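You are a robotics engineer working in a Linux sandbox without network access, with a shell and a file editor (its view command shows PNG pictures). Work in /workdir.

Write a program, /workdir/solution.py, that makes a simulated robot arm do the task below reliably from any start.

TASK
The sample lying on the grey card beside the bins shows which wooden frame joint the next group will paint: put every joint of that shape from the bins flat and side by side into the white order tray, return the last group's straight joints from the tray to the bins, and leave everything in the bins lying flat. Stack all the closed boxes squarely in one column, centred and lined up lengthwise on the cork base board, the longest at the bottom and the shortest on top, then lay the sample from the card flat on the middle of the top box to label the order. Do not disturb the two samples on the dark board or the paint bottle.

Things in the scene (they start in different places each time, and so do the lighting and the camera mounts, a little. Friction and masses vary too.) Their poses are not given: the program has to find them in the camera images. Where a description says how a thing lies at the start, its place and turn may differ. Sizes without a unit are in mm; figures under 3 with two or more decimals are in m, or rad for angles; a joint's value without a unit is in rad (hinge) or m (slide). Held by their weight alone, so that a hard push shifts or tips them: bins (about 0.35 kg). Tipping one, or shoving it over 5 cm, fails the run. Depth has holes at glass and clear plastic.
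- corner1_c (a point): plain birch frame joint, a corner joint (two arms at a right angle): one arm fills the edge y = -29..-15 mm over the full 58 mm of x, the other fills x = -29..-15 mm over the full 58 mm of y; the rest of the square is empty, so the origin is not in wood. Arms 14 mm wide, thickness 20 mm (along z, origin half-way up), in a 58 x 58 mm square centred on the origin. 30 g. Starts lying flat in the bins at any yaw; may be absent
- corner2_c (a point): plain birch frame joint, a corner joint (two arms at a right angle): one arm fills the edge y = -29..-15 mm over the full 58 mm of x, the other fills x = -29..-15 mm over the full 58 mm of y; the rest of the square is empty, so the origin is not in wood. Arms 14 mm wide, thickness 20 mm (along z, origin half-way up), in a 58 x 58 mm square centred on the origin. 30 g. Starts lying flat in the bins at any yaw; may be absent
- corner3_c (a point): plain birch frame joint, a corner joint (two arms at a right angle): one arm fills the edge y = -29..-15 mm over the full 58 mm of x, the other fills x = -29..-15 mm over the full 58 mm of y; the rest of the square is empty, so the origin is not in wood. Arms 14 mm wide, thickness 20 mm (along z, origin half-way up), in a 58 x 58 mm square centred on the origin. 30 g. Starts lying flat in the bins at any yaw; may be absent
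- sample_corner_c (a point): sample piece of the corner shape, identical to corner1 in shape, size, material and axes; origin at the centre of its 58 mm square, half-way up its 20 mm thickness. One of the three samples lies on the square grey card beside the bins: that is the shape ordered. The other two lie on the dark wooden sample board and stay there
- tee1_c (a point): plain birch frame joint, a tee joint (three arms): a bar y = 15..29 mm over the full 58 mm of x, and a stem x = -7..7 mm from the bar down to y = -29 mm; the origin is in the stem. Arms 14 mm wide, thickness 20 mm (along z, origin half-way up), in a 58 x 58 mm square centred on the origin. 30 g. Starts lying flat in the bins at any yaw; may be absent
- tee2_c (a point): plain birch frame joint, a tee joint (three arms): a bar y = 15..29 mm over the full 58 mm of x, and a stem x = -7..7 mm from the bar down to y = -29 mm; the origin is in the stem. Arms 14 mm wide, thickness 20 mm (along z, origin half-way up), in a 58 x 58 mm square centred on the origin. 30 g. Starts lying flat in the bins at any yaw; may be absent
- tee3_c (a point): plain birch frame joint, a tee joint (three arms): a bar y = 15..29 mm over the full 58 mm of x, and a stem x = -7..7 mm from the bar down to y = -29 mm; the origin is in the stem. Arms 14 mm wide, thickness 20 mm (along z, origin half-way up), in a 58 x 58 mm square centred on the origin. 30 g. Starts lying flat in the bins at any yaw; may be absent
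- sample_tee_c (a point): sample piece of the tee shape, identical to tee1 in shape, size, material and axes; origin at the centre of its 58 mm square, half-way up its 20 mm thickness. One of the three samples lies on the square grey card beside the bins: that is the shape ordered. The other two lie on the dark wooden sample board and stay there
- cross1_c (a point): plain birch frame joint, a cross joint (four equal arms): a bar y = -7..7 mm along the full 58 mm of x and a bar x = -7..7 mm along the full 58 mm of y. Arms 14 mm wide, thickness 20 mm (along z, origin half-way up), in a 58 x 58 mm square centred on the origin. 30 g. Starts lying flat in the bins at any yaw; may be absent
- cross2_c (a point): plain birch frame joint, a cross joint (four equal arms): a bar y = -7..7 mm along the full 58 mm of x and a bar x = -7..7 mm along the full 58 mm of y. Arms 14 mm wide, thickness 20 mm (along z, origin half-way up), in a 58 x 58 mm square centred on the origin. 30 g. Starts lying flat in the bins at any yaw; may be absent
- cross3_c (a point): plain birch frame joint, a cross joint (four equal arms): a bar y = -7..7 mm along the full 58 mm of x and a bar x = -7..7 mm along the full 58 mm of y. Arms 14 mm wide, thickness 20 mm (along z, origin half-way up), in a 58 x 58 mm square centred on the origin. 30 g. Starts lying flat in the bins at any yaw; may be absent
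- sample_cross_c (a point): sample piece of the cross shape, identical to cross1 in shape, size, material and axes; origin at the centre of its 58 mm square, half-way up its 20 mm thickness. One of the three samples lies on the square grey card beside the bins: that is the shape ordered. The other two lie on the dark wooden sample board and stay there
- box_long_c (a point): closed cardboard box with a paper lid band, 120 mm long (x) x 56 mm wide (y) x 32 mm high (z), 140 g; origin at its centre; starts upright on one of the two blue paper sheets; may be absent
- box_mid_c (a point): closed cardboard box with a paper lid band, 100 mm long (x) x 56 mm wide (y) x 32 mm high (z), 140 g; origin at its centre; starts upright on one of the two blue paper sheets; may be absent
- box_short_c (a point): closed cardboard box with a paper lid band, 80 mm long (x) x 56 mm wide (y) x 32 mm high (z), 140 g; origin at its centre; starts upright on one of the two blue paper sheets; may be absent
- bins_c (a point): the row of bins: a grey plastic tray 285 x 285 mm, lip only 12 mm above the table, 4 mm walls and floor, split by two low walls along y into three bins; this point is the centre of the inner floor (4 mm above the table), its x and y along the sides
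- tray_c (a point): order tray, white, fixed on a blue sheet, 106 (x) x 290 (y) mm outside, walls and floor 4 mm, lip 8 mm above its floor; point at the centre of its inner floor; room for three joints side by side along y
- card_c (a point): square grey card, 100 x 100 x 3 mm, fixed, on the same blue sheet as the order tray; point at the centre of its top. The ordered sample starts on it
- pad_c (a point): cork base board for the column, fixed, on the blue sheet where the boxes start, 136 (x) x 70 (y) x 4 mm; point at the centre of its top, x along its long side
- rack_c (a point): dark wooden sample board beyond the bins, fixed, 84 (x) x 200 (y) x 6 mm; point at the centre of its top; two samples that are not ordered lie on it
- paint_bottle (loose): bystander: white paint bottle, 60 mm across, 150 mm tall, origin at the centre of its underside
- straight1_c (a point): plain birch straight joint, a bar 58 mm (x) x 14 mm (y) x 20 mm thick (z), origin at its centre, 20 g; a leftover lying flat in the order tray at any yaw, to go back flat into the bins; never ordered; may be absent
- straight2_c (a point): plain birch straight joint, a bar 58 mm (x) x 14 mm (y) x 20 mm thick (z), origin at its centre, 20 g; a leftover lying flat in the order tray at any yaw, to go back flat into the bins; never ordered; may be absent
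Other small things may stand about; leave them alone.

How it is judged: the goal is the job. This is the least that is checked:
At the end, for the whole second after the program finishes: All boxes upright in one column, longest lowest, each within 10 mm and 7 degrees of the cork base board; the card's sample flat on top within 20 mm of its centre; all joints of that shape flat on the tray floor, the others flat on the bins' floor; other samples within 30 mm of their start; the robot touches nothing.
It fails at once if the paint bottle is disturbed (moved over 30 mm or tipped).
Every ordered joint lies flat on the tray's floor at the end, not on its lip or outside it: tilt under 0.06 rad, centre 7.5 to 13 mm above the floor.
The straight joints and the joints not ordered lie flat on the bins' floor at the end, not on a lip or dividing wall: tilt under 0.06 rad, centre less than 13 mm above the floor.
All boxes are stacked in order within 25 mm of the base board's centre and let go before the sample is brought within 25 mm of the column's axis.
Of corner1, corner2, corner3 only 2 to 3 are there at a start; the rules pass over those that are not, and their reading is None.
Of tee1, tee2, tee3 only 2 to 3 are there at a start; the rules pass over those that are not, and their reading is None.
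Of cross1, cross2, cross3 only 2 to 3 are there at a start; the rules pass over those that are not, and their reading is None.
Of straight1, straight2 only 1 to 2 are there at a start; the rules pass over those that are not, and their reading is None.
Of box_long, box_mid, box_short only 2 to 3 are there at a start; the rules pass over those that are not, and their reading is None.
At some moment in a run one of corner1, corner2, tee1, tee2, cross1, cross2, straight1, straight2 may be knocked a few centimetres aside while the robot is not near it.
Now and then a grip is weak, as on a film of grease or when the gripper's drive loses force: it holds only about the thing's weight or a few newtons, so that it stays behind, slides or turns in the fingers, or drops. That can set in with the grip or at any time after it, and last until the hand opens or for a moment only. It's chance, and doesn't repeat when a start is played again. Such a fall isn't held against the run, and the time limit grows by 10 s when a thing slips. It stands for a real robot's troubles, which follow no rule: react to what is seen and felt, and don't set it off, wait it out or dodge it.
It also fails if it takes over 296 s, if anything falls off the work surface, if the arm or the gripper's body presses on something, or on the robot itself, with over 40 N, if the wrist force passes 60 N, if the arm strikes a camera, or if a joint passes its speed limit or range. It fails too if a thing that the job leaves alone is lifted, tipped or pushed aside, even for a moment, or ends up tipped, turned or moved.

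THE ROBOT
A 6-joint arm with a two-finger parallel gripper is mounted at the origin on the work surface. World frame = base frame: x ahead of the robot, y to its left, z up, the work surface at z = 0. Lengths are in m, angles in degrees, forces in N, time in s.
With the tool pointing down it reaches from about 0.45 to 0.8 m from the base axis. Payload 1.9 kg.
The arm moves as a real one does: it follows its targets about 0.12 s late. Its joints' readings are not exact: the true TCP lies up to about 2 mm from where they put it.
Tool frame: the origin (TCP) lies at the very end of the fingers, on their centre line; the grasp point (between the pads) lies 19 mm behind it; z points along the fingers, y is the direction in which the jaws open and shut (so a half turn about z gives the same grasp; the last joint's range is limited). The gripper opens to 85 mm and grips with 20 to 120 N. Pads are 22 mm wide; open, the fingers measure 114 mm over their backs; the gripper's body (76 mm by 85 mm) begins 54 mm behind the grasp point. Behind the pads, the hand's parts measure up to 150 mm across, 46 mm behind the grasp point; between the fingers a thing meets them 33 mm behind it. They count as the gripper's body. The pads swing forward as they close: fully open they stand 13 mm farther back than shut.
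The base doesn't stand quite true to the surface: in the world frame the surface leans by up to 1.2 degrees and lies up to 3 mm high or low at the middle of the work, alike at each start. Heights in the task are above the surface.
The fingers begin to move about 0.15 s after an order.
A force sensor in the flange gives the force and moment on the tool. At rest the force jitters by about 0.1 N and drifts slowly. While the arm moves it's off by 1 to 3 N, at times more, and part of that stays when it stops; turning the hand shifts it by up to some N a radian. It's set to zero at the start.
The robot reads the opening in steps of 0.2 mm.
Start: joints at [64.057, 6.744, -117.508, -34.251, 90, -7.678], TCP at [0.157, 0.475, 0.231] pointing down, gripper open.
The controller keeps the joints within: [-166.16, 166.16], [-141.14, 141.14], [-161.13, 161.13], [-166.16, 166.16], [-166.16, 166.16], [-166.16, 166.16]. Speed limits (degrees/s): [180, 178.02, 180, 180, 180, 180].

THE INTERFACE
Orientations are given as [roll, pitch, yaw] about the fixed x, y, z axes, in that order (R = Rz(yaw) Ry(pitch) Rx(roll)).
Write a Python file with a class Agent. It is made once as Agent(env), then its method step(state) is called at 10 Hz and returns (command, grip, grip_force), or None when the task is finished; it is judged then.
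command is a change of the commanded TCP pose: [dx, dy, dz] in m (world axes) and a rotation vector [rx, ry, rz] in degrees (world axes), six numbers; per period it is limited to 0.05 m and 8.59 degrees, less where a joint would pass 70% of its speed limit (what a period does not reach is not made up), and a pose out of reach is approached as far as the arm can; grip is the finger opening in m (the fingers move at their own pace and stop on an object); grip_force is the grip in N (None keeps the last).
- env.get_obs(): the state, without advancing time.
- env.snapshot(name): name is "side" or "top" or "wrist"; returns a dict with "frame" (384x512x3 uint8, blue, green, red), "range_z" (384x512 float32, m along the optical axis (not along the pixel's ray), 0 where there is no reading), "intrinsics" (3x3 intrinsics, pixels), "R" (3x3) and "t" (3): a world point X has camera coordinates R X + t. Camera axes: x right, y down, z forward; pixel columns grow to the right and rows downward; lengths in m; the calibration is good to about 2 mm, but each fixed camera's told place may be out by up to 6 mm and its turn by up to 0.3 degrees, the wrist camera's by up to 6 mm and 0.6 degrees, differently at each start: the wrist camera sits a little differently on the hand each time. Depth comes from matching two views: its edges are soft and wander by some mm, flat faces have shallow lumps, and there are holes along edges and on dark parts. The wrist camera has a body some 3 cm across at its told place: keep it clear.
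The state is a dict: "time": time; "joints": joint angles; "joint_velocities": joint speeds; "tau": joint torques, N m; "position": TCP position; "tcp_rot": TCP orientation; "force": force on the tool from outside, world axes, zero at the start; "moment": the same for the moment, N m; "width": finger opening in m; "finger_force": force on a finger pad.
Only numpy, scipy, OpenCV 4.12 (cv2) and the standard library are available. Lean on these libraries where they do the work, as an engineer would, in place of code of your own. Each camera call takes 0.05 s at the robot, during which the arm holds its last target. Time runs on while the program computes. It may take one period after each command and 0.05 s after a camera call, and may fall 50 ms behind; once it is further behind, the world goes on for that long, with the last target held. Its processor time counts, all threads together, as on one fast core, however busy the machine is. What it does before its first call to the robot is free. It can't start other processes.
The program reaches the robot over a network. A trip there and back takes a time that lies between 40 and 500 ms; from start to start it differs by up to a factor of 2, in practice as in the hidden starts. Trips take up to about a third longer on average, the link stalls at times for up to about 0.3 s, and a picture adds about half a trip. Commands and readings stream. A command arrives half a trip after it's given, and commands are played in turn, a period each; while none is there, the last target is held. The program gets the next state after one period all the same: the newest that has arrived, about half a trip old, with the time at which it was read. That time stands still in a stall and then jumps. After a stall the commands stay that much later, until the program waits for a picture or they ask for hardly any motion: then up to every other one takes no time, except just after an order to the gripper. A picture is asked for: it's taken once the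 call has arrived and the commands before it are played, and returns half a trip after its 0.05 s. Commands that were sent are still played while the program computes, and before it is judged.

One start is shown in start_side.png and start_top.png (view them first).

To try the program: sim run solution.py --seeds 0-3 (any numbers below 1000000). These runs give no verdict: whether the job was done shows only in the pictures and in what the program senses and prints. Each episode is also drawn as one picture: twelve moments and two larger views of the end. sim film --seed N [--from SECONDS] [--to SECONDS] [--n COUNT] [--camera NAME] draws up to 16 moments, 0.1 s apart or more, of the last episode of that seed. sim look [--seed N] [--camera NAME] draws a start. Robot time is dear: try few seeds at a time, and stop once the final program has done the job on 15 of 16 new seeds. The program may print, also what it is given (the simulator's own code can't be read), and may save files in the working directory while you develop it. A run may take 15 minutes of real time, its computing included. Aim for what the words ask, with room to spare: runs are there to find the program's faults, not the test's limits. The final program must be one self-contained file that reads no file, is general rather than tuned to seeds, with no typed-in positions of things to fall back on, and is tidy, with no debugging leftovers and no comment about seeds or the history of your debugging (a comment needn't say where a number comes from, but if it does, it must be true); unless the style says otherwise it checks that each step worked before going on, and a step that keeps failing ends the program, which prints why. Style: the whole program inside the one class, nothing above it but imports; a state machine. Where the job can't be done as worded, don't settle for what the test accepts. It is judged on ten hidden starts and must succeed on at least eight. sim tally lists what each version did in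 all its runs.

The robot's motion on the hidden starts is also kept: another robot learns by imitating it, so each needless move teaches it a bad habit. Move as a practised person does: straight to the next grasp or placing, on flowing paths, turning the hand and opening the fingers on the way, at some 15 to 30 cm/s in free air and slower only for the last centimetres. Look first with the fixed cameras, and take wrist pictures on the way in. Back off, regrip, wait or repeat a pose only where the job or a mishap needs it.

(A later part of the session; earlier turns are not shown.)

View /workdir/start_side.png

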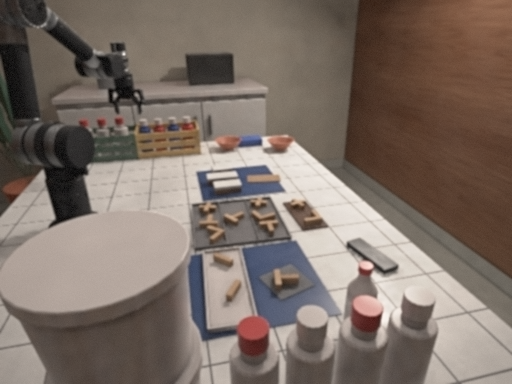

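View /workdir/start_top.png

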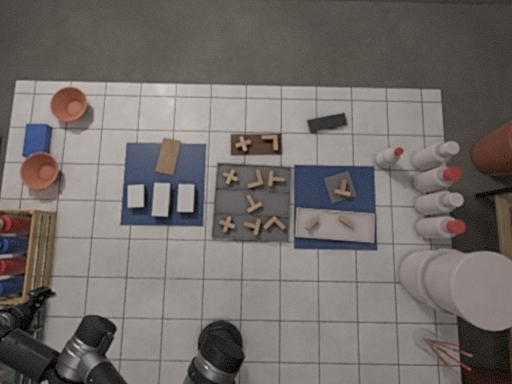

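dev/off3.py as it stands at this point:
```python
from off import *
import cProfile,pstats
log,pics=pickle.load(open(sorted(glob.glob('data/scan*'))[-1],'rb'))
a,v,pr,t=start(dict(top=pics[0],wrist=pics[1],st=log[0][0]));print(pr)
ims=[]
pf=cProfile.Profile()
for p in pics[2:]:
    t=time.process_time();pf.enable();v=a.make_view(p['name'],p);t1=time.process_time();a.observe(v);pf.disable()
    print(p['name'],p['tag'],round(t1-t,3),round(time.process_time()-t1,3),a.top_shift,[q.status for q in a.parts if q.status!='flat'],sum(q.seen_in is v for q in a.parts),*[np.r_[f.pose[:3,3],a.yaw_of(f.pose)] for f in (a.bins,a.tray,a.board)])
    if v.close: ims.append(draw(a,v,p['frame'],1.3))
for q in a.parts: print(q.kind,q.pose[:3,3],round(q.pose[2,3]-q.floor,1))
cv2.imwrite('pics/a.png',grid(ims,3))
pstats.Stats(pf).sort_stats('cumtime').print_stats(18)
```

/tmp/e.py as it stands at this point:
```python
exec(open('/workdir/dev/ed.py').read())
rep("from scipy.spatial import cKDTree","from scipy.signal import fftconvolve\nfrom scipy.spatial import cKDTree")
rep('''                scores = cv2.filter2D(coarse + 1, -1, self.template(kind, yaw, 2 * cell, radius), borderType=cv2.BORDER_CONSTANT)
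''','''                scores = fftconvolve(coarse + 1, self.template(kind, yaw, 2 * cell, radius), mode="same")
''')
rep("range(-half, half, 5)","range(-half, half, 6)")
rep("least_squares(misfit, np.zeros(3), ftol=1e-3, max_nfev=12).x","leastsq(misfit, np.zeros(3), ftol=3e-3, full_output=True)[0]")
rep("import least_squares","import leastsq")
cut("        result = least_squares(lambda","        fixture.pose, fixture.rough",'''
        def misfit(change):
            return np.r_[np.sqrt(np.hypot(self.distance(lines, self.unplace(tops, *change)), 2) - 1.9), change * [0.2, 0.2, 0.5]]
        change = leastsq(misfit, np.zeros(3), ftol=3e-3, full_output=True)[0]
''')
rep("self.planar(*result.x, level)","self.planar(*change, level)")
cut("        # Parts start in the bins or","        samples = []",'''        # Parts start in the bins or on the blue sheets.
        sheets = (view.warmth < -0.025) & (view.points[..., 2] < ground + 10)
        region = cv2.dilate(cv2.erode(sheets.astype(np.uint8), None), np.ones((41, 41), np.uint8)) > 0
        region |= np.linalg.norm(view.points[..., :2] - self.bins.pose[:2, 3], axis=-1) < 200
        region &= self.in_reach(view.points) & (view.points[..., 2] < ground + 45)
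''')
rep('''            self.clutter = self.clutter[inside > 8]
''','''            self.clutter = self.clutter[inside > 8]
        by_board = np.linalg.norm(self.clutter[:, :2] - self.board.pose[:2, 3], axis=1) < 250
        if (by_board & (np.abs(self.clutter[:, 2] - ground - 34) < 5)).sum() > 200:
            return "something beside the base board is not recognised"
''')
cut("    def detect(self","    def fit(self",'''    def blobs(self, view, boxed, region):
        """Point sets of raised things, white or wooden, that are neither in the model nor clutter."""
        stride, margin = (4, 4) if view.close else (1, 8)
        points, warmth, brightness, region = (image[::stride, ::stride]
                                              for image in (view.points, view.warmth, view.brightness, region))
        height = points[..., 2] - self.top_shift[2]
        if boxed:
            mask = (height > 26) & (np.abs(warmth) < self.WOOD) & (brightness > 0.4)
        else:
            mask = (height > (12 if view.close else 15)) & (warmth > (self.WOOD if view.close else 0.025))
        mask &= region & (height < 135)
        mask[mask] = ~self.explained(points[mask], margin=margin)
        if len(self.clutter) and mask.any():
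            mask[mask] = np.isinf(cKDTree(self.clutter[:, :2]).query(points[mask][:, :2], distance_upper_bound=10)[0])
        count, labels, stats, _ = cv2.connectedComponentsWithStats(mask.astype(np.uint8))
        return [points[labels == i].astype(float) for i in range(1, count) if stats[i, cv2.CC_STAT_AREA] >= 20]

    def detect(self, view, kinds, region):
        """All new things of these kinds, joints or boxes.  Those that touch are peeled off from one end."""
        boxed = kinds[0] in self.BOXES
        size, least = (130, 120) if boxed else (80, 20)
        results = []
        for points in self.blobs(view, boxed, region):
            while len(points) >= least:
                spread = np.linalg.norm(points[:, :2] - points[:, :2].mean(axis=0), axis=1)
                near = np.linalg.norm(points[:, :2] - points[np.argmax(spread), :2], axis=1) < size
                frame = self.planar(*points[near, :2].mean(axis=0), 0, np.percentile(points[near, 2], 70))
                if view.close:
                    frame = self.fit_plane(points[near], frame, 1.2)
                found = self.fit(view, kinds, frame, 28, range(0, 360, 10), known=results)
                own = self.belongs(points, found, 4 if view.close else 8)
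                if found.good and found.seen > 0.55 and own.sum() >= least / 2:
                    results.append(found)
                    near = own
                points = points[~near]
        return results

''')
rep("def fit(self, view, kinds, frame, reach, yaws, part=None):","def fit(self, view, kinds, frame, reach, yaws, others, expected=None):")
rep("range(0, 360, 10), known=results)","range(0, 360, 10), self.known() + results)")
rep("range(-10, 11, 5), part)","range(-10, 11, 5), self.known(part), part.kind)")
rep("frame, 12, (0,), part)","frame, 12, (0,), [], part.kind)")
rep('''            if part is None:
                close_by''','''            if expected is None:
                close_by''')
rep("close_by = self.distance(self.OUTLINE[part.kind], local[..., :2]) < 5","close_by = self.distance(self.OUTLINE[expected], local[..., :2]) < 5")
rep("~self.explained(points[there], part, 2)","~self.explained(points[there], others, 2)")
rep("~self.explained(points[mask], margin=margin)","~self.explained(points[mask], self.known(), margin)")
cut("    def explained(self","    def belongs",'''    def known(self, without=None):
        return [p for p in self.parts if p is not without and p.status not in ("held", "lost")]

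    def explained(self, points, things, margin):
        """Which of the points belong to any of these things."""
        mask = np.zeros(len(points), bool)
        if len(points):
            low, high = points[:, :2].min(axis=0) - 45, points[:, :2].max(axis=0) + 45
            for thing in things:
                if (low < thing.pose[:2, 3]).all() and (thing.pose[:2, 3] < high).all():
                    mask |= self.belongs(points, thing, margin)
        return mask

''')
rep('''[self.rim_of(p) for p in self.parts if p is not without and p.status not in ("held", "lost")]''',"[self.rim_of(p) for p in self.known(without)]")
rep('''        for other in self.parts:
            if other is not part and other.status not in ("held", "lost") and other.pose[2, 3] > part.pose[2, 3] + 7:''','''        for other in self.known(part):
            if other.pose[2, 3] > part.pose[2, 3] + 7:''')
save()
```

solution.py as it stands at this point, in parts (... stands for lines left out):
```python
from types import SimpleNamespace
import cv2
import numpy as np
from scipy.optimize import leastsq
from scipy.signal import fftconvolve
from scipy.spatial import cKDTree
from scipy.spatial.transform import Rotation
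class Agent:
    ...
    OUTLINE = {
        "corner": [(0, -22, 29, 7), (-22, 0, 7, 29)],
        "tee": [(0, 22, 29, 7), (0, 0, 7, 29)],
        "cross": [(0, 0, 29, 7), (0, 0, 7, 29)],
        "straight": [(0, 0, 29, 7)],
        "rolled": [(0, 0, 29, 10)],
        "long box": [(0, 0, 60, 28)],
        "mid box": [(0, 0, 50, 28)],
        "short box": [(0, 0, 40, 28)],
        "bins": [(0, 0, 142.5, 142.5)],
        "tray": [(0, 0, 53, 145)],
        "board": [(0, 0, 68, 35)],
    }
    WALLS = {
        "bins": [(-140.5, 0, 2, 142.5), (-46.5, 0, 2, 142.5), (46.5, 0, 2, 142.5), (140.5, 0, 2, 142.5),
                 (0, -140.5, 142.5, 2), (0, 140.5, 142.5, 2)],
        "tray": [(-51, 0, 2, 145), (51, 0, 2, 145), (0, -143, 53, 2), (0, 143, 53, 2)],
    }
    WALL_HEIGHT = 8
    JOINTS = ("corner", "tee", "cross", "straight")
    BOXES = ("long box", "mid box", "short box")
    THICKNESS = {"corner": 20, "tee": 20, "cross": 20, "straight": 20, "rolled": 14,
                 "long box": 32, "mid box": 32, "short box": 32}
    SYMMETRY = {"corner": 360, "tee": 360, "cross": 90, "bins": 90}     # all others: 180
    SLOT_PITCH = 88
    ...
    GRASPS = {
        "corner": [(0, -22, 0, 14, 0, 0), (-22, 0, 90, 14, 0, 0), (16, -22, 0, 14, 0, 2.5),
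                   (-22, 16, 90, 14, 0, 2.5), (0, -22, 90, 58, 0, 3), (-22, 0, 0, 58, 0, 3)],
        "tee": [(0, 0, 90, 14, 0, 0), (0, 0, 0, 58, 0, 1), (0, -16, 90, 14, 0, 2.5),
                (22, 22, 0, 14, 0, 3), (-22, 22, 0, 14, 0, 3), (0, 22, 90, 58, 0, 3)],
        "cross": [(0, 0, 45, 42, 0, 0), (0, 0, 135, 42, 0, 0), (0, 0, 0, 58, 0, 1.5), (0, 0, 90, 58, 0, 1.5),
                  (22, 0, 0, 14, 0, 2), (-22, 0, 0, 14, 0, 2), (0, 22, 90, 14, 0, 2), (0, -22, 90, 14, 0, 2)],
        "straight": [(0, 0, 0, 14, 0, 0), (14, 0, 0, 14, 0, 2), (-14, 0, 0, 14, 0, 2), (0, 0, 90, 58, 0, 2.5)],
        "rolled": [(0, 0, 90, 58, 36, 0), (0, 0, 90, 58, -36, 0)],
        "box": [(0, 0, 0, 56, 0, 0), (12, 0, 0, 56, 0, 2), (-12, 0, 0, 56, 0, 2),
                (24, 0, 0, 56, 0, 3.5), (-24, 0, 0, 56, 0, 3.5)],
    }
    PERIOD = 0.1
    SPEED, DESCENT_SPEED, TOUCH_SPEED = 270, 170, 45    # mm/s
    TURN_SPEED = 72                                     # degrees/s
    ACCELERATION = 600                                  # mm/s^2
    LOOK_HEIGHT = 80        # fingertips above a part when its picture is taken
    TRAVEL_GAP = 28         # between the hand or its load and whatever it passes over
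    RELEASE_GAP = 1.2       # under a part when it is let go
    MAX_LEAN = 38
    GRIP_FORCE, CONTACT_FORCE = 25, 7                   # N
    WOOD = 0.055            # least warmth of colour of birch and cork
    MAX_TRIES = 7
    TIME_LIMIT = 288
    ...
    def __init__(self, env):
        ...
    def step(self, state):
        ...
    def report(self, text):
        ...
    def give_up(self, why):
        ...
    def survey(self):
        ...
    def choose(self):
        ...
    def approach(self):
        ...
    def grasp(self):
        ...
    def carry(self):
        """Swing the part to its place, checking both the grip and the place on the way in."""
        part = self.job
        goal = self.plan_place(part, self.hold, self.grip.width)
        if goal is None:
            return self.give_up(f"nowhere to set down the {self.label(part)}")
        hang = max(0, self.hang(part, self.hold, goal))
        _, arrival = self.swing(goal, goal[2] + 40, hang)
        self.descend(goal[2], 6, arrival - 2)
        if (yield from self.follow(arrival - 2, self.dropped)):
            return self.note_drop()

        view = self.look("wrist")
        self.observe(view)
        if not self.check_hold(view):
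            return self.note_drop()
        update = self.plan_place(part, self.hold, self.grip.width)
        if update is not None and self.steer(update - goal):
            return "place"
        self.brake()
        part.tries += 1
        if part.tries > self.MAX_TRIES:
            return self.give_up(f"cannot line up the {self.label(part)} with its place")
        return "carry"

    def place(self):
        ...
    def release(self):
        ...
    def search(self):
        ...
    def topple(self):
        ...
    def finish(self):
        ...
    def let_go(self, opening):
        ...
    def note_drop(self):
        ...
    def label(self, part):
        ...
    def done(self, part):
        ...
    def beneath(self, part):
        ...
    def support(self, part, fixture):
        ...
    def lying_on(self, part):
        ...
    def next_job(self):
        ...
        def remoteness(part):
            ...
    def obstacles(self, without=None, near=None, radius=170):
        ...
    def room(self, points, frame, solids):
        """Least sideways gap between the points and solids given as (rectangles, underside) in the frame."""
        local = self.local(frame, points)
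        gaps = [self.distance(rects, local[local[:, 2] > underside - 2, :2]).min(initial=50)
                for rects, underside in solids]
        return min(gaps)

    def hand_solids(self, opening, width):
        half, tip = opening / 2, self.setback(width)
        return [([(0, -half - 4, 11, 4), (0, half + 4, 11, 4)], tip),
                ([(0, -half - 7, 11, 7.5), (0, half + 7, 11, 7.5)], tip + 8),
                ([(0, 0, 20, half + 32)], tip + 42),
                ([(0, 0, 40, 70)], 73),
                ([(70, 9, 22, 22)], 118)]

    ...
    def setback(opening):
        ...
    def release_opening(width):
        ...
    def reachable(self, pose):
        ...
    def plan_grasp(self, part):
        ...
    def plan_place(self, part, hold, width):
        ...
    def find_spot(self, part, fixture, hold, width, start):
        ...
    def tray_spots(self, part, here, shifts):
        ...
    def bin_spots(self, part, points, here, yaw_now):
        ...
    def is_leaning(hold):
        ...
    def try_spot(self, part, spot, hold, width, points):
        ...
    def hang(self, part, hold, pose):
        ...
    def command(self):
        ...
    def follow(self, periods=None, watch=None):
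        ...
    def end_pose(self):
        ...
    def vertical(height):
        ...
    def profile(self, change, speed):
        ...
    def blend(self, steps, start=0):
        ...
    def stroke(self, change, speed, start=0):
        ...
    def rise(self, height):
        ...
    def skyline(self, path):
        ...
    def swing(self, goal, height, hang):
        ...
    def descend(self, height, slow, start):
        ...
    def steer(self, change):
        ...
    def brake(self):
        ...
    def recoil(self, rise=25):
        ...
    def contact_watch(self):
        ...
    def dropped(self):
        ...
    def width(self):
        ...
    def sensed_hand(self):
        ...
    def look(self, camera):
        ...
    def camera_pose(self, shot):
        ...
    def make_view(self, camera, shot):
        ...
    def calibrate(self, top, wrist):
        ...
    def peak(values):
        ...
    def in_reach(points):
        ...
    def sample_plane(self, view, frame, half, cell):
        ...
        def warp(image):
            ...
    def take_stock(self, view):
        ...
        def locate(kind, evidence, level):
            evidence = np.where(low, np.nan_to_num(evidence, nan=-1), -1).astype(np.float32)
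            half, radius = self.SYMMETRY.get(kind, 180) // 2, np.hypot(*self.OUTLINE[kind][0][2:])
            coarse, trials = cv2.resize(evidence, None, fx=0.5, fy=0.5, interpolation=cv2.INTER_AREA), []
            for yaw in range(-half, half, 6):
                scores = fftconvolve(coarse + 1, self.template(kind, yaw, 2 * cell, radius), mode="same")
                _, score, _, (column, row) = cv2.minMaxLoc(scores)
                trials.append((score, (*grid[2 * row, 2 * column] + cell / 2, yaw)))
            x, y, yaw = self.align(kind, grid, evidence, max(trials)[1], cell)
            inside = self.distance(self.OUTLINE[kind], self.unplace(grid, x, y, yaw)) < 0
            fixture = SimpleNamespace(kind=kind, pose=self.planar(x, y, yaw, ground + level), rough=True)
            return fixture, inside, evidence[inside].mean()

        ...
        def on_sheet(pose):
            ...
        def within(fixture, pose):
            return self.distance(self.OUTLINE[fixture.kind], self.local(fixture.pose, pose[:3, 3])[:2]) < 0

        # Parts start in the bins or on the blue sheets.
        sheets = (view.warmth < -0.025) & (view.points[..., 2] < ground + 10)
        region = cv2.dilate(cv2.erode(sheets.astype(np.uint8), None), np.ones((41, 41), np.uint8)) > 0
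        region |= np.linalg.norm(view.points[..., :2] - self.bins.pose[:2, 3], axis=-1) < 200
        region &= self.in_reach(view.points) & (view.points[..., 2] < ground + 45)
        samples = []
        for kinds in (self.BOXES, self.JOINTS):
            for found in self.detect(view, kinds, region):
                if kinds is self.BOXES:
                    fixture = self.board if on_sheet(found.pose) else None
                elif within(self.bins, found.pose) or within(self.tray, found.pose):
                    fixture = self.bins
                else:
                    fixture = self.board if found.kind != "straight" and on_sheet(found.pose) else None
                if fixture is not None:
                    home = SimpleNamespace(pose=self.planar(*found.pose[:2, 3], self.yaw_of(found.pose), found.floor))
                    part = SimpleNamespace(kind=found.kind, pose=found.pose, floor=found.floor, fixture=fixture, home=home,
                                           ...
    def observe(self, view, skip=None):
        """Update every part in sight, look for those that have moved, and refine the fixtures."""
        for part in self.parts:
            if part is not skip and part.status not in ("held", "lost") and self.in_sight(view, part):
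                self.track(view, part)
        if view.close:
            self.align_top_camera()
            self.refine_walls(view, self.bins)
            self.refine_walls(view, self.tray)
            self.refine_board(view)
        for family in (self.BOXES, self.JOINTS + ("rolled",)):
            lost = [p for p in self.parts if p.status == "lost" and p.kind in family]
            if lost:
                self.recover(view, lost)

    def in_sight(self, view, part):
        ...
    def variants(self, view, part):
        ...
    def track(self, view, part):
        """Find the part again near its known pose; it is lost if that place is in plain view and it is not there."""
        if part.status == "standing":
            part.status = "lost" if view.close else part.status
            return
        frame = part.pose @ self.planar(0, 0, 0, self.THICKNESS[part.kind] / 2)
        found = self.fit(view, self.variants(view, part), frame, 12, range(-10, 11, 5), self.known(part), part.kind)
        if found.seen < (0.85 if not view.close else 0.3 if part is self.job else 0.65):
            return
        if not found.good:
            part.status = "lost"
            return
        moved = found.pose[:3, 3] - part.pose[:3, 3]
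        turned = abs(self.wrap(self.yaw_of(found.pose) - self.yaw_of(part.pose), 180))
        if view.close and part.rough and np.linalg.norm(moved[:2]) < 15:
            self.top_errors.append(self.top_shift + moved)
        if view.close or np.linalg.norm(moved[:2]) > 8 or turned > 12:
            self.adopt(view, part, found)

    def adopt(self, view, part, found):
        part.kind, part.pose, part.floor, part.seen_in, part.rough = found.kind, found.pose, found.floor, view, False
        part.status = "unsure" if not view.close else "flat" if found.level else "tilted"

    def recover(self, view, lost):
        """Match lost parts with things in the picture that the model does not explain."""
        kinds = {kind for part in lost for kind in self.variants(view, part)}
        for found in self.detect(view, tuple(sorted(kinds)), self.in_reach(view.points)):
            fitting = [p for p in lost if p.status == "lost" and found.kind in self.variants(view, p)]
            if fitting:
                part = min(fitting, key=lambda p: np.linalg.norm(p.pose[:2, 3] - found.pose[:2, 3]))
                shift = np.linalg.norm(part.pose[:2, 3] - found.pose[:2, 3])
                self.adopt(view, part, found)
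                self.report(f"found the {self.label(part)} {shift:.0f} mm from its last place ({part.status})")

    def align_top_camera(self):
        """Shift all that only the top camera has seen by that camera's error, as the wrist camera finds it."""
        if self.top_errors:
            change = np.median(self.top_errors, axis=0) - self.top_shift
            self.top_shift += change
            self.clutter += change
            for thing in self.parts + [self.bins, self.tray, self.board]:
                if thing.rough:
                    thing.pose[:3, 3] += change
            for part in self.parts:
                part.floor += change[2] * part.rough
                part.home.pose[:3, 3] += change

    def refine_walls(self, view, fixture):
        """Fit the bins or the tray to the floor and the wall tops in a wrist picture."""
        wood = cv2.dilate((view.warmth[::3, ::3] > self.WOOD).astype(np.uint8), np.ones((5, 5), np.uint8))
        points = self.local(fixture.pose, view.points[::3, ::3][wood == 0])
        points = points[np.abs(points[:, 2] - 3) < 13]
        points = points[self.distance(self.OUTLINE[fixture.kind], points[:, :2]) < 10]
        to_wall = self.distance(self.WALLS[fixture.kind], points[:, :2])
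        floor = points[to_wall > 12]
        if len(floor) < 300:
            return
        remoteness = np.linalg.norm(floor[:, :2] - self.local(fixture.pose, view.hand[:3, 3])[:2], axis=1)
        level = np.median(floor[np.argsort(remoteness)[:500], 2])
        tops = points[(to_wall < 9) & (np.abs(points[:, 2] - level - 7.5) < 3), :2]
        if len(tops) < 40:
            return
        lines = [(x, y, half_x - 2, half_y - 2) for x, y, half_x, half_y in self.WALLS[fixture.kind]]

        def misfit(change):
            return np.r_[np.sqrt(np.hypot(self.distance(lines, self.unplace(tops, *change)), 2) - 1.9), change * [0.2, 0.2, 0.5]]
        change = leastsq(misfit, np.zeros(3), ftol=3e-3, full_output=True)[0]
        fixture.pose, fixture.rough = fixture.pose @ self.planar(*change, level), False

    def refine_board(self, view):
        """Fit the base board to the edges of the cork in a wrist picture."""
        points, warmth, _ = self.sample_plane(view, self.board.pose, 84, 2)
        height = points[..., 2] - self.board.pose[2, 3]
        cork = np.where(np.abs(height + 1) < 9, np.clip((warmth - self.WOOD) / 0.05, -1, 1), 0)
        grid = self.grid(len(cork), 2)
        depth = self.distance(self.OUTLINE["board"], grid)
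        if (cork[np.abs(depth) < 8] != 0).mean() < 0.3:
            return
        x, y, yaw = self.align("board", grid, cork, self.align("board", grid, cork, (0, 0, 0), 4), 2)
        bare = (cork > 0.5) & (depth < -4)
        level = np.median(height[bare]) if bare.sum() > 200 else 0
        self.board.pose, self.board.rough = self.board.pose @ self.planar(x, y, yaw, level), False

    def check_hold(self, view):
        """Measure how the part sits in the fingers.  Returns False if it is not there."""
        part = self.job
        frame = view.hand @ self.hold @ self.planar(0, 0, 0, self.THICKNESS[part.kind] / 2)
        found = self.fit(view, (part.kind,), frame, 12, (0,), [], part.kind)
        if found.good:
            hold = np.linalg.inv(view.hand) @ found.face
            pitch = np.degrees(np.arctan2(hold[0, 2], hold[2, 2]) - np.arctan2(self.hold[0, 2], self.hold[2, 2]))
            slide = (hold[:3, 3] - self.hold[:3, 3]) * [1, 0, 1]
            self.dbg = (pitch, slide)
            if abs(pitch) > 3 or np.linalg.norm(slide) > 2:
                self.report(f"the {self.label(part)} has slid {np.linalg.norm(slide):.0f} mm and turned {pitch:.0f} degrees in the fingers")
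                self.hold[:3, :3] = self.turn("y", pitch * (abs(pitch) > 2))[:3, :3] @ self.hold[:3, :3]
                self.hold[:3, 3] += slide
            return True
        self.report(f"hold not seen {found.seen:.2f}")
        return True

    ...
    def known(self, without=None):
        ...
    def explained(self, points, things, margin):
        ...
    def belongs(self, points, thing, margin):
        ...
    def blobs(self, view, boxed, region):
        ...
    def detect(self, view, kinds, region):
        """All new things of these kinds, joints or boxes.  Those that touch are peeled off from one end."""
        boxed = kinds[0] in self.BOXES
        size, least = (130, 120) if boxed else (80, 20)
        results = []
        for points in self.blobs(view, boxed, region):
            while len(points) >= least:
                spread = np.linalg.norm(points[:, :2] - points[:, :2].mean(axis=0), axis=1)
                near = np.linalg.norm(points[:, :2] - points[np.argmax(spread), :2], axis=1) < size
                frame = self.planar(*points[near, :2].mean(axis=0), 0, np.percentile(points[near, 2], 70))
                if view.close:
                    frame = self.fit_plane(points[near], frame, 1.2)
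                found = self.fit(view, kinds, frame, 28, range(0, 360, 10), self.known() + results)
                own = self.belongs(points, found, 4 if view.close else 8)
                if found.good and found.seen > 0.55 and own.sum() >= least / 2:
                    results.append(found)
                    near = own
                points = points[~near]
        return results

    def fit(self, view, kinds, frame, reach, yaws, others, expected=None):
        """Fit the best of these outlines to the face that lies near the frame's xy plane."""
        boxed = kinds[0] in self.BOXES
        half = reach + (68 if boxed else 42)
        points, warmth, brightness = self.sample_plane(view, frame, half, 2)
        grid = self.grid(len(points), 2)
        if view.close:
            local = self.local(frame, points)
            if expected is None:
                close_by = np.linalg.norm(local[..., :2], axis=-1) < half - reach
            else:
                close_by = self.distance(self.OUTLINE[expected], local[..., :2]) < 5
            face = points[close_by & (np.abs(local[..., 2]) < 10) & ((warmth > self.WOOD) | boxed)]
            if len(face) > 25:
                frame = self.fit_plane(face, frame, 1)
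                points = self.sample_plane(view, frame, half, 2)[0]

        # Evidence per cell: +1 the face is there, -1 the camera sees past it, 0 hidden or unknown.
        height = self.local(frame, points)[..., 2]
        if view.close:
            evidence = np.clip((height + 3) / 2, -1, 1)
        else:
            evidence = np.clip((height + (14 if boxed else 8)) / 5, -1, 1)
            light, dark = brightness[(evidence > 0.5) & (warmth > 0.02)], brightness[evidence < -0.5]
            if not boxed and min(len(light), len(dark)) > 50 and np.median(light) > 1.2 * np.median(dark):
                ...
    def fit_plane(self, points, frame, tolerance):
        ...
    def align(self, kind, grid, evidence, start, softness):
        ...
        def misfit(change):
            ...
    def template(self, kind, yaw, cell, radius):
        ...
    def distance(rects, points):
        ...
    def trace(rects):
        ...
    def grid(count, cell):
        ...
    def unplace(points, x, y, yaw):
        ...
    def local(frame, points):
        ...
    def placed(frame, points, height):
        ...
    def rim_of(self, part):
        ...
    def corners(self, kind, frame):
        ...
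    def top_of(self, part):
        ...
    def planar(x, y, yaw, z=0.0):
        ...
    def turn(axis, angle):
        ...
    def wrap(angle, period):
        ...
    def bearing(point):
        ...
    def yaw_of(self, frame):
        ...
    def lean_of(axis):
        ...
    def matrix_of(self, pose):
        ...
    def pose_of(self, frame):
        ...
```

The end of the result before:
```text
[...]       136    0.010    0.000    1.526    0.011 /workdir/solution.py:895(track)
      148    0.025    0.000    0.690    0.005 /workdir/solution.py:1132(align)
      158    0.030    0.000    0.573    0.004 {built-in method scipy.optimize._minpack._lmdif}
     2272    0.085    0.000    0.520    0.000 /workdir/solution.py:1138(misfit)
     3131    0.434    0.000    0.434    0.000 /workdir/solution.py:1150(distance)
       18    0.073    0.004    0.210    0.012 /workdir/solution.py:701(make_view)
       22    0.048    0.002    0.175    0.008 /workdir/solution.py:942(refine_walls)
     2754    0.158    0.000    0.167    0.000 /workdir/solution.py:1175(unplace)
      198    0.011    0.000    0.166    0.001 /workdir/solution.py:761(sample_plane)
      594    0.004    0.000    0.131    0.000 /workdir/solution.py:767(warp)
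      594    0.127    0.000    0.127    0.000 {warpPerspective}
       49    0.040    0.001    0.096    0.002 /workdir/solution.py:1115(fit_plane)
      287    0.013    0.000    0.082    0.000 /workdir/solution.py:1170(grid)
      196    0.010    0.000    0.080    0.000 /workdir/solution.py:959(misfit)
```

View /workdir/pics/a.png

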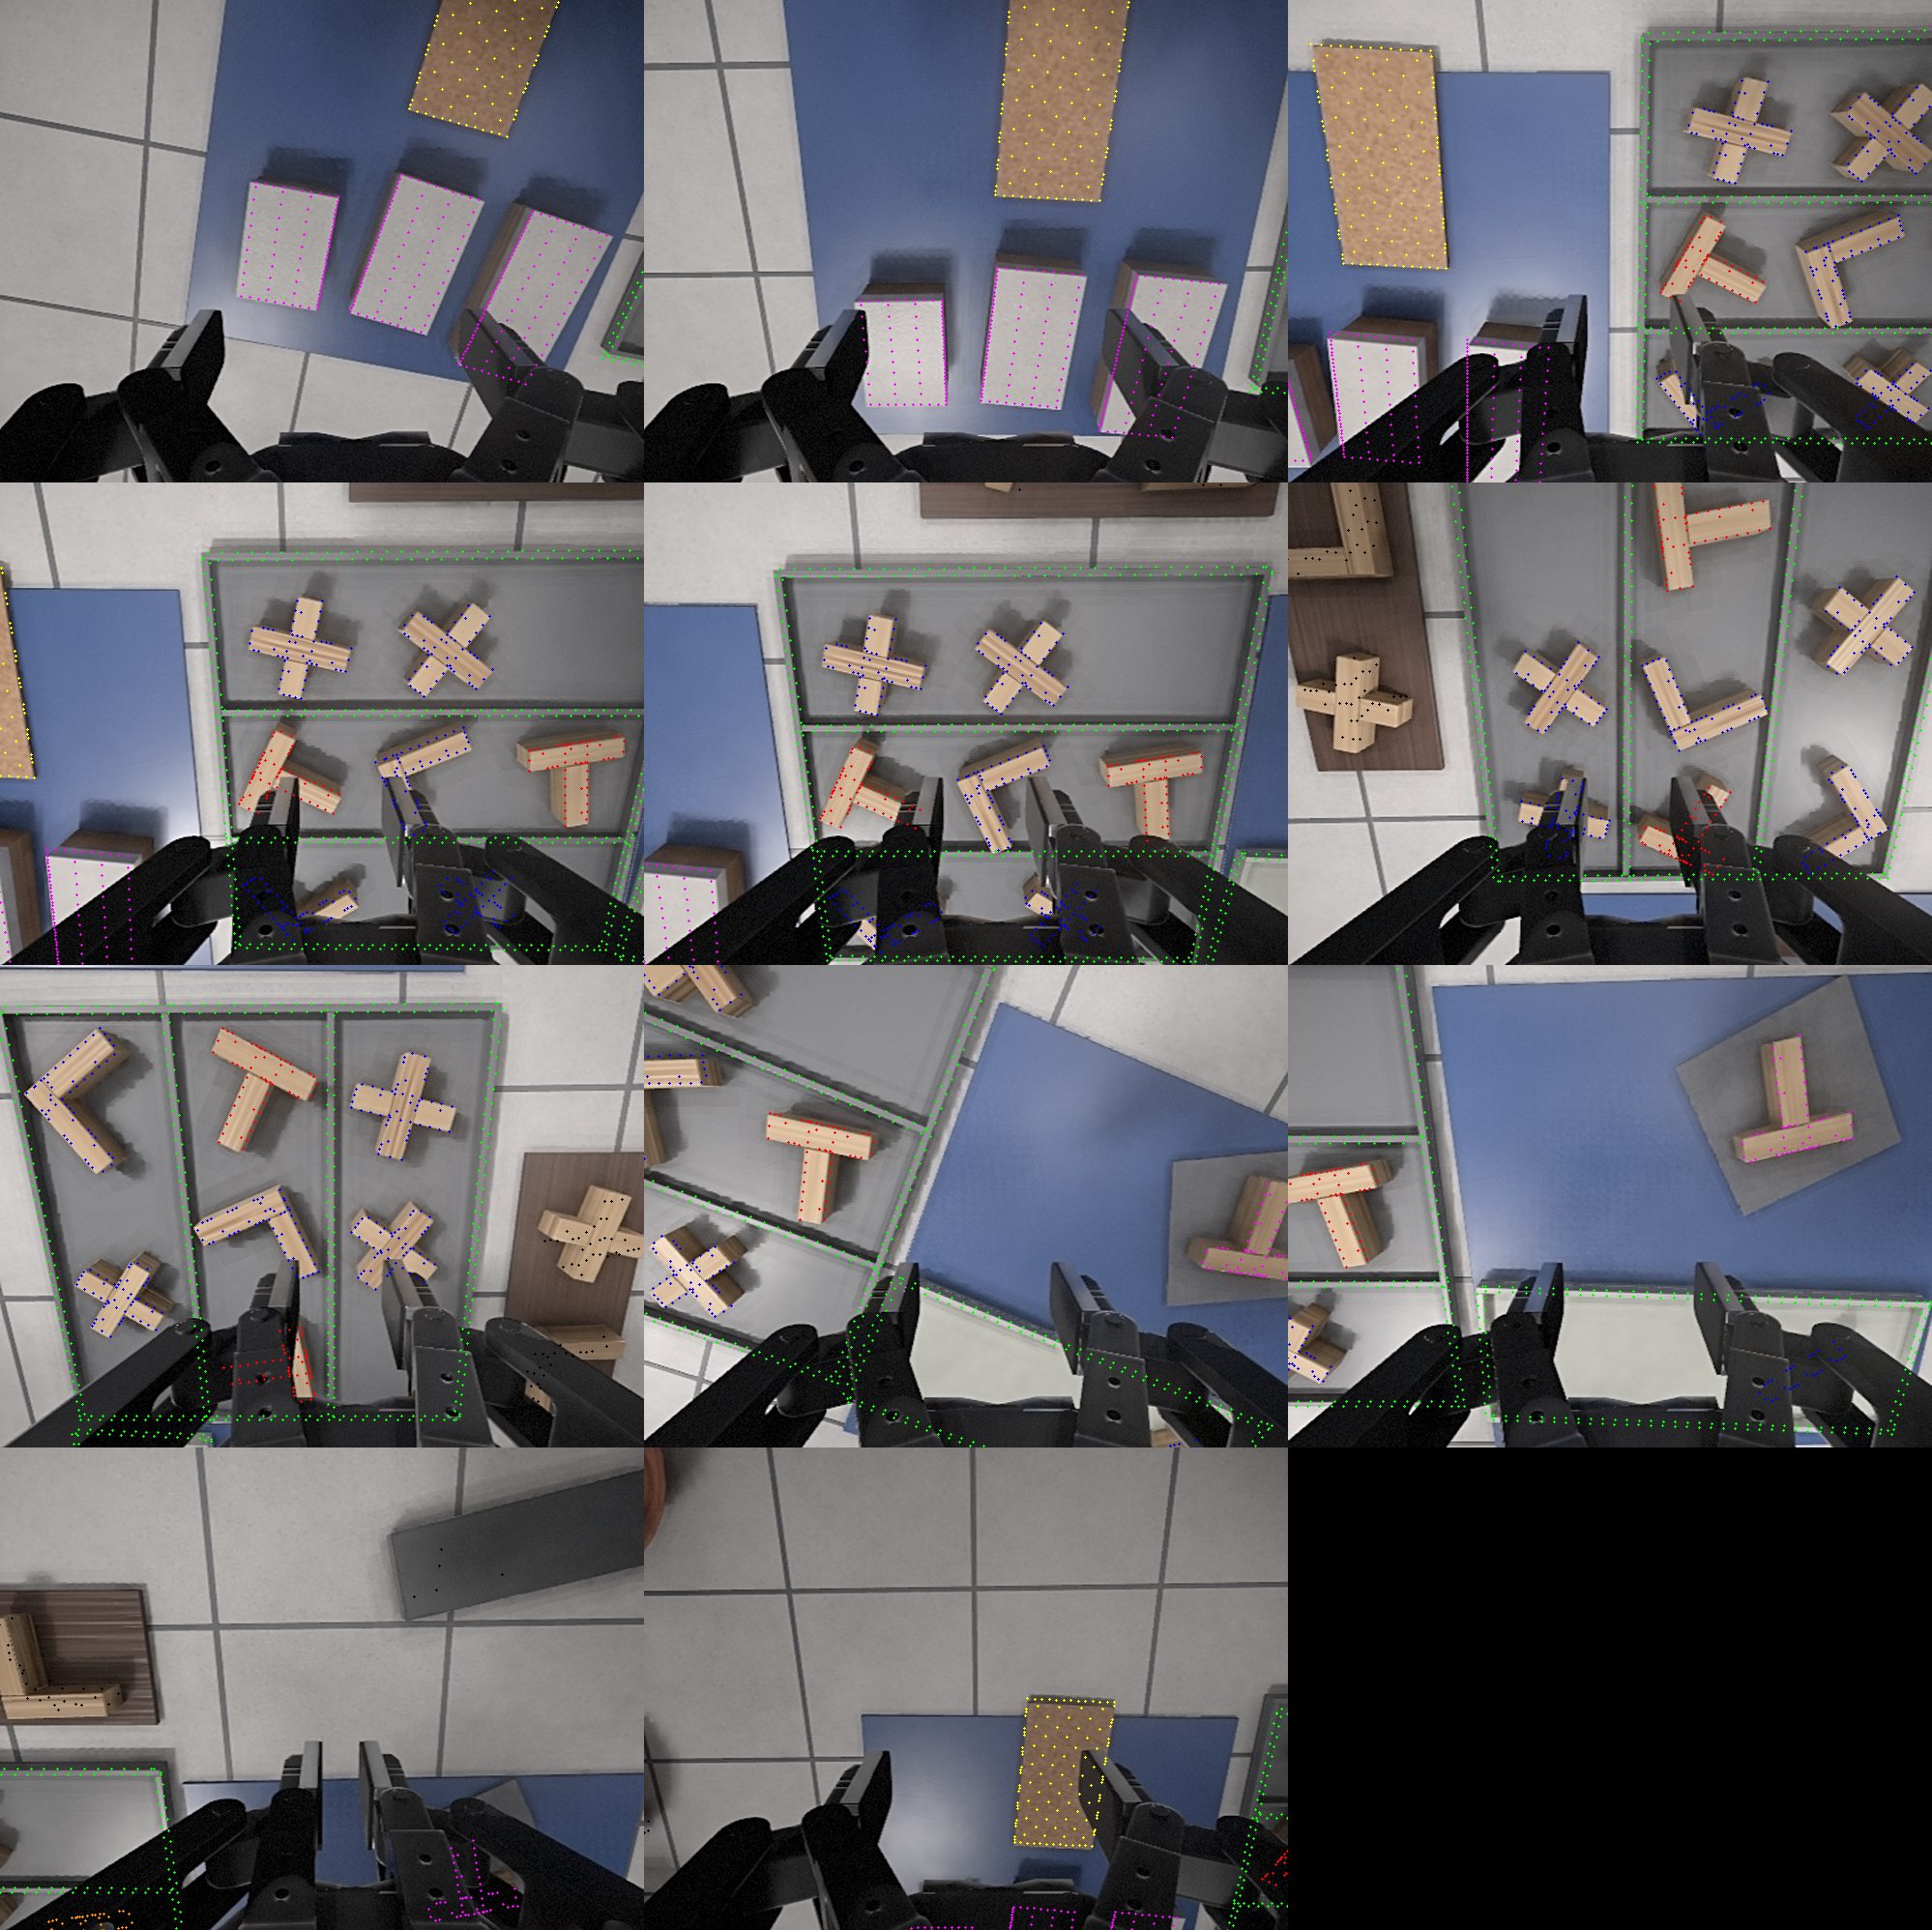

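```bash
cd /workdir; export OMP_NUM_THREADS=1 OPENBLAS_NUM_THREADS=1; cat > /tmp/e.py <<'E'
exec(open('/workdir/dev/ed.py').read())
cut("        if view.close:\n            local = self.local(frame, points)","        # Evidence per cell",'''        local = self.local(frame, points)
        if expected is None:
            close_by = np.linalg.norm(local[..., :2], axis=-1) < half - reach
        else:
            close_by = self.distance(self.OUTLINE[expected], local[..., :2]) < 5
        close_by &= (np.abs(local[..., 2]) < 10) & ((warmth > self.WOOD) | boxed)
        if close_by.sum() > 25 and view.close:
            frame = self.fit_plane(points[close_by], frame, 1)
            points = self.sample_plane(view, frame, half, 2)[0]
        elif close_by.sum() > 100:
            frame = frame @ self.planar(0, 0, 0, np.percentile(local[close_by, 2], 65))

''')
cut("        moved = found.pose[:3, 3] - part.pose","    def recover",'''        moved = found.pose[:3, 3] - part.pose[:3, 3]
        turned = abs(self.wrap(self.yaw_of(found.pose) - self.yaw_of(part.pose), 180))
        if view.close:
            if part.range is None and np.linalg.norm(moved[:2]) < 15:
                self.top_errors.append(self.top_shift + moved)
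            changed = np.linalg.norm(moved) > 5 or turned > 4 or not found.level or part.status != "flat"
            if changed or part is self.job or self.is_nearer(view, part):
                self.adopt(view, part, found)
        elif np.linalg.norm(moved[:2]) > 9 or turned > 12:
            self.report(f"the {self.label(part)} has moved")
            self.adopt(view, part, found)

    def is_nearer(self, view, thing):
        """Whether the hand is about as near to the thing as when that was last measured: errors grow with range."""
        return thing.range is None or self.range_to(view, thing) < thing.range + 25

    def range_to(self, view, thing):
        gap = self.distance(self.OUTLINE[thing.kind], self.local(thing.pose, view.hand[:3, 3])[:2])
        return max(float(gap), 0)

    def adopt(self, view, part, found):
        part.kind, part.pose, part.floor, part.seen_in = found.kind, found.pose, found.floor, view
        part.range = self.range_to(view, part) if view.close else np.inf
        part.status = "unsure" if not view.close else "flat" if found.level else "tilted"

''')
rep("rough=True","range=None",2)
rep("if thing.rough:","if thing.range is None:")
rep("change[2] * part.rough","change[2] * (part.range is None)")
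rep('''            self.refine_walls(view, self.bins)
            self.refine_walls(view, self.tray)
            self.refine_board(view)
''','''            for fixture, refine in ((self.bins, self.refine_walls), (self.tray, self.refine_walls),
                                    (self.board, self.refine_board)):
                change = refine(view, fixture) if self.is_nearer(view, fixture) else None
                if change is not None:
                    fixture.pose = fixture.pose @ change
                    fixture.range = max(self.range_to(view, fixture), 30)
''')
rep("        fixture.pose, fixture.rough = fixture.pose @ self.planar(*change, level), False\n","        return self.planar(*change, level)\n")
rep("        if len(floor) < 300:\n            return\n","        if len(floor) < 300:\n            return None\n")
rep("        if len(tops) < 40:\n            return\n","        if len(tops) < 40:\n            return None\n")
rep('"""Fit the bins or the tray to the floor and the wall tops in a wrist picture."""','"""Correction that fits the bins or the tray to the floor and the wall tops in a wrist picture."""')
cut("    def refine_board","    def check_hold",'''    def refine_board(self, view, board):
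        """Correction that fits the base board to the edges of the cork in a wrist picture."""
        points, warmth, _ = self.sample_plane(view, board.pose, 84, 2)
        height = points[..., 2] - board.pose[2, 3]
        cork = np.where(np.abs(height + 1) < 9, np.clip((warmth - self.WOOD) / 0.05, -1, 1), 0)
        grid = self.grid(len(cork), 2)
        depth = self.distance(self.OUTLINE["board"], grid)
        if (cork[np.abs(depth) < 8] != 0).mean() < 0.25:
            return None
        x, y, yaw = self.align("board", grid, cork, self.align("board", grid, cork, (0, 0, 0), 4), 2)
        bare = (cork > 0.5) & (depth < -4)
        return self.planar(x, y, yaw, np.median(height[bare]) if bare.sum() > 100 else 0)

''')
rep("self.follow(arrival - 2, self.dropped)","self.follow(arrival - 4, self.dropped)")
save()
E
python3 /tmp/e.py; python3 dev/off3.py | cut -c1-220 | head -34
cat > dev/wrap.py <<'E'
import pickle,time,copy,traceback,numpy as np
ns={};exec(open('/workdir/solution.py').read(),ns);Base=ns['Agent']
class Env:
    def __init__(s,env,a): s.env=env;s.a=a
    def get_obs(s): return s.env.get_obs()
    def snapshot(s,n):
        d=s.env.snapshot(n);s.a.pics.append(dict(d,name=n,time=s.a.reading['time'],state=s.a.running.__name__));return d
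class Agent(Base):
    def __init__(s,env):
        s.pics=[];s.log=[];Base.__init__(s,Env(env,s))
    def keep(s):
        f=lambda p:{k:(v.copy() if isinstance(v,np.ndarray) else v) for k,v in vars(p).items() if k in('kind','pose','status','floor','range')}|{'fix':getattr(getattr(p,'fixture',None),'kind',None)}
        s.pics[-1]['model']=dict(parts=[f(p) for p in s.parts],fix=[f(p) for p in(s.bins,s.tray,s.board)],shift=s.top_shift.copy(),hold=None if s.hold is None else s.hold.copy(),job=[p is s.job for p in s.parts])
    def observe(s,v,**k):
        Base.observe(s,v,**k);s.keep()
    def step(s,st):
        t=time.process_time()
        try: r=Base.step(s,st)
        except Exception: print(traceback.format_exc());r=None
        s.log.append(dict(st=st,pose=None if s.pose is None else s.pose.copy(),opening=s.opening,state=s.running.__name__,cpu=time.process_time()-t,job=s.job and s.job.kind,dbg=getattr(s,'dbg',None),sensed=s.pose_of(s.sensed_hand())));s.dbg=None
        if r is None:
            n='/workdir/data/run_%d.pkl'%(time.time()*1000);print(n)
            pickle.dump(dict(log=s.log,pics=s.pics),open(n,'wb'))
        return r
E
time sim run dev/wrap.py --seeds 0-1
```

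```text
None
wrist move5 0.009 0.073 [ 7.24  0.19 -5.97] [] 3 [549.01 -19.01  -1.97   0.22] [ 443.25 -318.57    0.03   -2.66] [622.73 281.61   1.31  -2.85]
wrist rest 0.01 0.075 [ 7.24  0.19 -5.97] [] 1 [549.01 -19.01  -1.97   0.22] [ 443.25 -318.57    0.03   -2.66] [622.72 280.84   1.82  -3.07]
top rest 0.014 0.136 [ 7.24  0.19 -5.97] [] 0 [549.01 -19.01  -1.97   0.22] [ 443.25 -318.57    0.03   -2.66] [622.72 280.84   1.82  -3.07]
wrist move7 0.012 0.12 [10.12 -3.96 -5.51] [] 5 [552.59 -23.73   0.12   0.24] [ 446.13 -322.72    0.49   -2.66] [622.72 280.84   1.82  -3.07]
wrist move3 0.01 0.116 [10.2  -4.68 -5.47] [] 4 [551.39 -24.07   0.83   0.31] [ 446.21 -323.44    0.53   -2.66] [622.72 280.84   1.82  -3.07]
wrist rest 0.014 0.119 [10.2  -4.68 -5.47] [] 4 [551.25 -24.16   1.14   0.28] [ 446.21 -323.44    0.53   -2.66] [622.72 280.84   1.82  -3.07]
top rest 0.013 0.121 [10.2  -4.68 -5.47] [] 0 [551.25 -24.16   1.14   0.28] [ 446.21 -323.44    0.53   -2.66] [622.72 280.84   1.82  -3.07]
wrist rest 0.013 0.105 [10.12 -4.85 -5.32] [] 5 [551.38 -24.62   1.05   0.37] [ 446.13 -323.61    0.68   -2.66] [622.72 280.84   1.82  -3.07]
top rest 0.009 0.122 [10.12 -4.85 -5.32] [] 0 [551.38 -24.62   1.05   0.37] [ 446.13 -323.61    0.68   -2.66] [622.72 280.84   1.82  -3.07]
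wrist rest 0.013 0.105 [10.12 -4.85 -5.32] [] 5 [550.54 -24.46   1.03   0.33] [ 446.13 -323.61    0.68   -2.66] [622.72 280.84   1.82  -3.07]
top rest 0.01 0.12 [10.12 -4.85 -5.32] [] 0 [550.54 -24.46   1.03   0.33] [ 446.13 -323.61    0.68   -2.66] [622.72 280.84   1.82  -3.07]
wrist move5 0.018 0.078 [10.2  -5.02 -5.17] [] 2 [548.29 -23.79   2.03   0.21] [ 445.39 -319.82    4.39   -1.47] [622.72 280.84   1.82  -3.07]
wrist rest 0.01 0.048 [10.2  -5.02 -5.17] [] 1 [548.29 -23.79   2.03   0.21] [ 443.95 -328.98    4.58   -1.95] [622.72 280.84   1.82  -3.07]
top rest 0.023 0.132 [10.2  -5.02 -5.17] [] 0 [548.29 -23.79   2.03   0.21] [ 443.95 -328.98    4.58   -1.95] [622.72 280.84   1.82  -3.07]
wrist rest 0.045 0.009 [10.2  -5.02 -5.17] [] 0 [548.29 -23.79   2.03   0.21] [ 443.95 -328.98    4.58   -1.95] [622.72 280.84   1.82  -3.07]
top rest 0.01 0.14 [10.2  -5.02 -5.17] [] 0 [548.29 -23.79   2.03   0.21] [ 443.95 -328.98    4.58   -1.95] [622.72 280.84   1.82  -3.07]
wrist rest 0.01 0.015 [10.2  -5.02 -5.17] [] 0 [548.29 -23.79   2.03   0.21] [ 443.95 -328.98    4.58   -1.95] [623.31 278.16   1.81  -2.76]
top rest 0.012 0.132 [10.2  -5.02 -5.17] [] 0 [548.29 -23.79   2.03   0.21] [ 443.95 -328.98    4.58   -1.95] [623.31 278.16   1.81  -2.76]
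mid box [463.59 295.74  14.56] 16.5
long box [447.96 209.3   13.79] 16.4
short box [453.04 382.43  14.59] 16.6
cross [638.05  62.43  11.02] 9.9
cross [637.31 -24.03  11.07] 9.9
tee [ 618.91 -366.92   14.03] 10.2
tee [551.7   65.51  10.68] 9.6
corner [550.89 -23.82  11.1 ] 9.9
tee [ 550.2  -114.44   12.08] 9.9
cross [460.6  -59.75  10.86] 9.9
corner [464.81  63.49  10.59] 9.7
straight [ 445.12 -394.81   12.07] 10.0
         151643 function calls in 2.017 seconds

   Ordered by: cumulative time
seed 0: ran (57.89 s, 0.17 s of it while the program computed)
  peaks (forces smoothed over 0.04 s; joint_speed as a share of its limit): {'wrist_N': 5.35, 'joint_speed': 0.4}
  printed:
      0.0 s  to move: long box, mid box, short box, tee, sample, tee, straight, straight
      5.9 s  long box set down
     11.4 s  mid box set down
     16.5 s  short box set down
     24.0 s  tee set down
     29.2 s  the straight has slid 4 mm and turned 0 degrees in the fingers
     30.9 s  straight set down
     37.7 s  tee set down
     43.6 s  straight set down
     51.5 s  the tee has moved
     51.8 s  sample set down
     56.4 s  job done; boxes and sample off the board's centre by 2.4, 3.7, 1.4, 1.2 mm
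    /workdir/data/run_1799219691858.pkl
seed 1: ran (46.47 s, 0.18 s of it while the program computed)
  peaks (forces smoothed over 0.04 s; joint_speed as a share of its limit): {'wrist_N': 19.45, 'joint_speed': 0.5}
  printed:
      0.0 s  to move: mid box, long box, short box, sample, tee, tee, straight
      6.5 s  long box set down
     11.6 s  mid box set down
     16.9 s  short box set down
     22.9 s  tee set down
     29.1 s  tee set down
     34.8 s  straight set down
     42.0 s  the cross has moved
     42.3 s  sample set down
     45.0 s  job done; boxes and sample off the board's centre by 2.0, 2.2, 1.2, 1.9 mm
    /workdir/data/run_1799219657438.pkl
seed 0 drawn, picture: /workdir/pics/film_19_0.png
seed 1 drawn, picture: /workdir/pics/film_19_1.png
2 run

real	3m27.459s
user	0m0.070s
sys	0m0.016s
```

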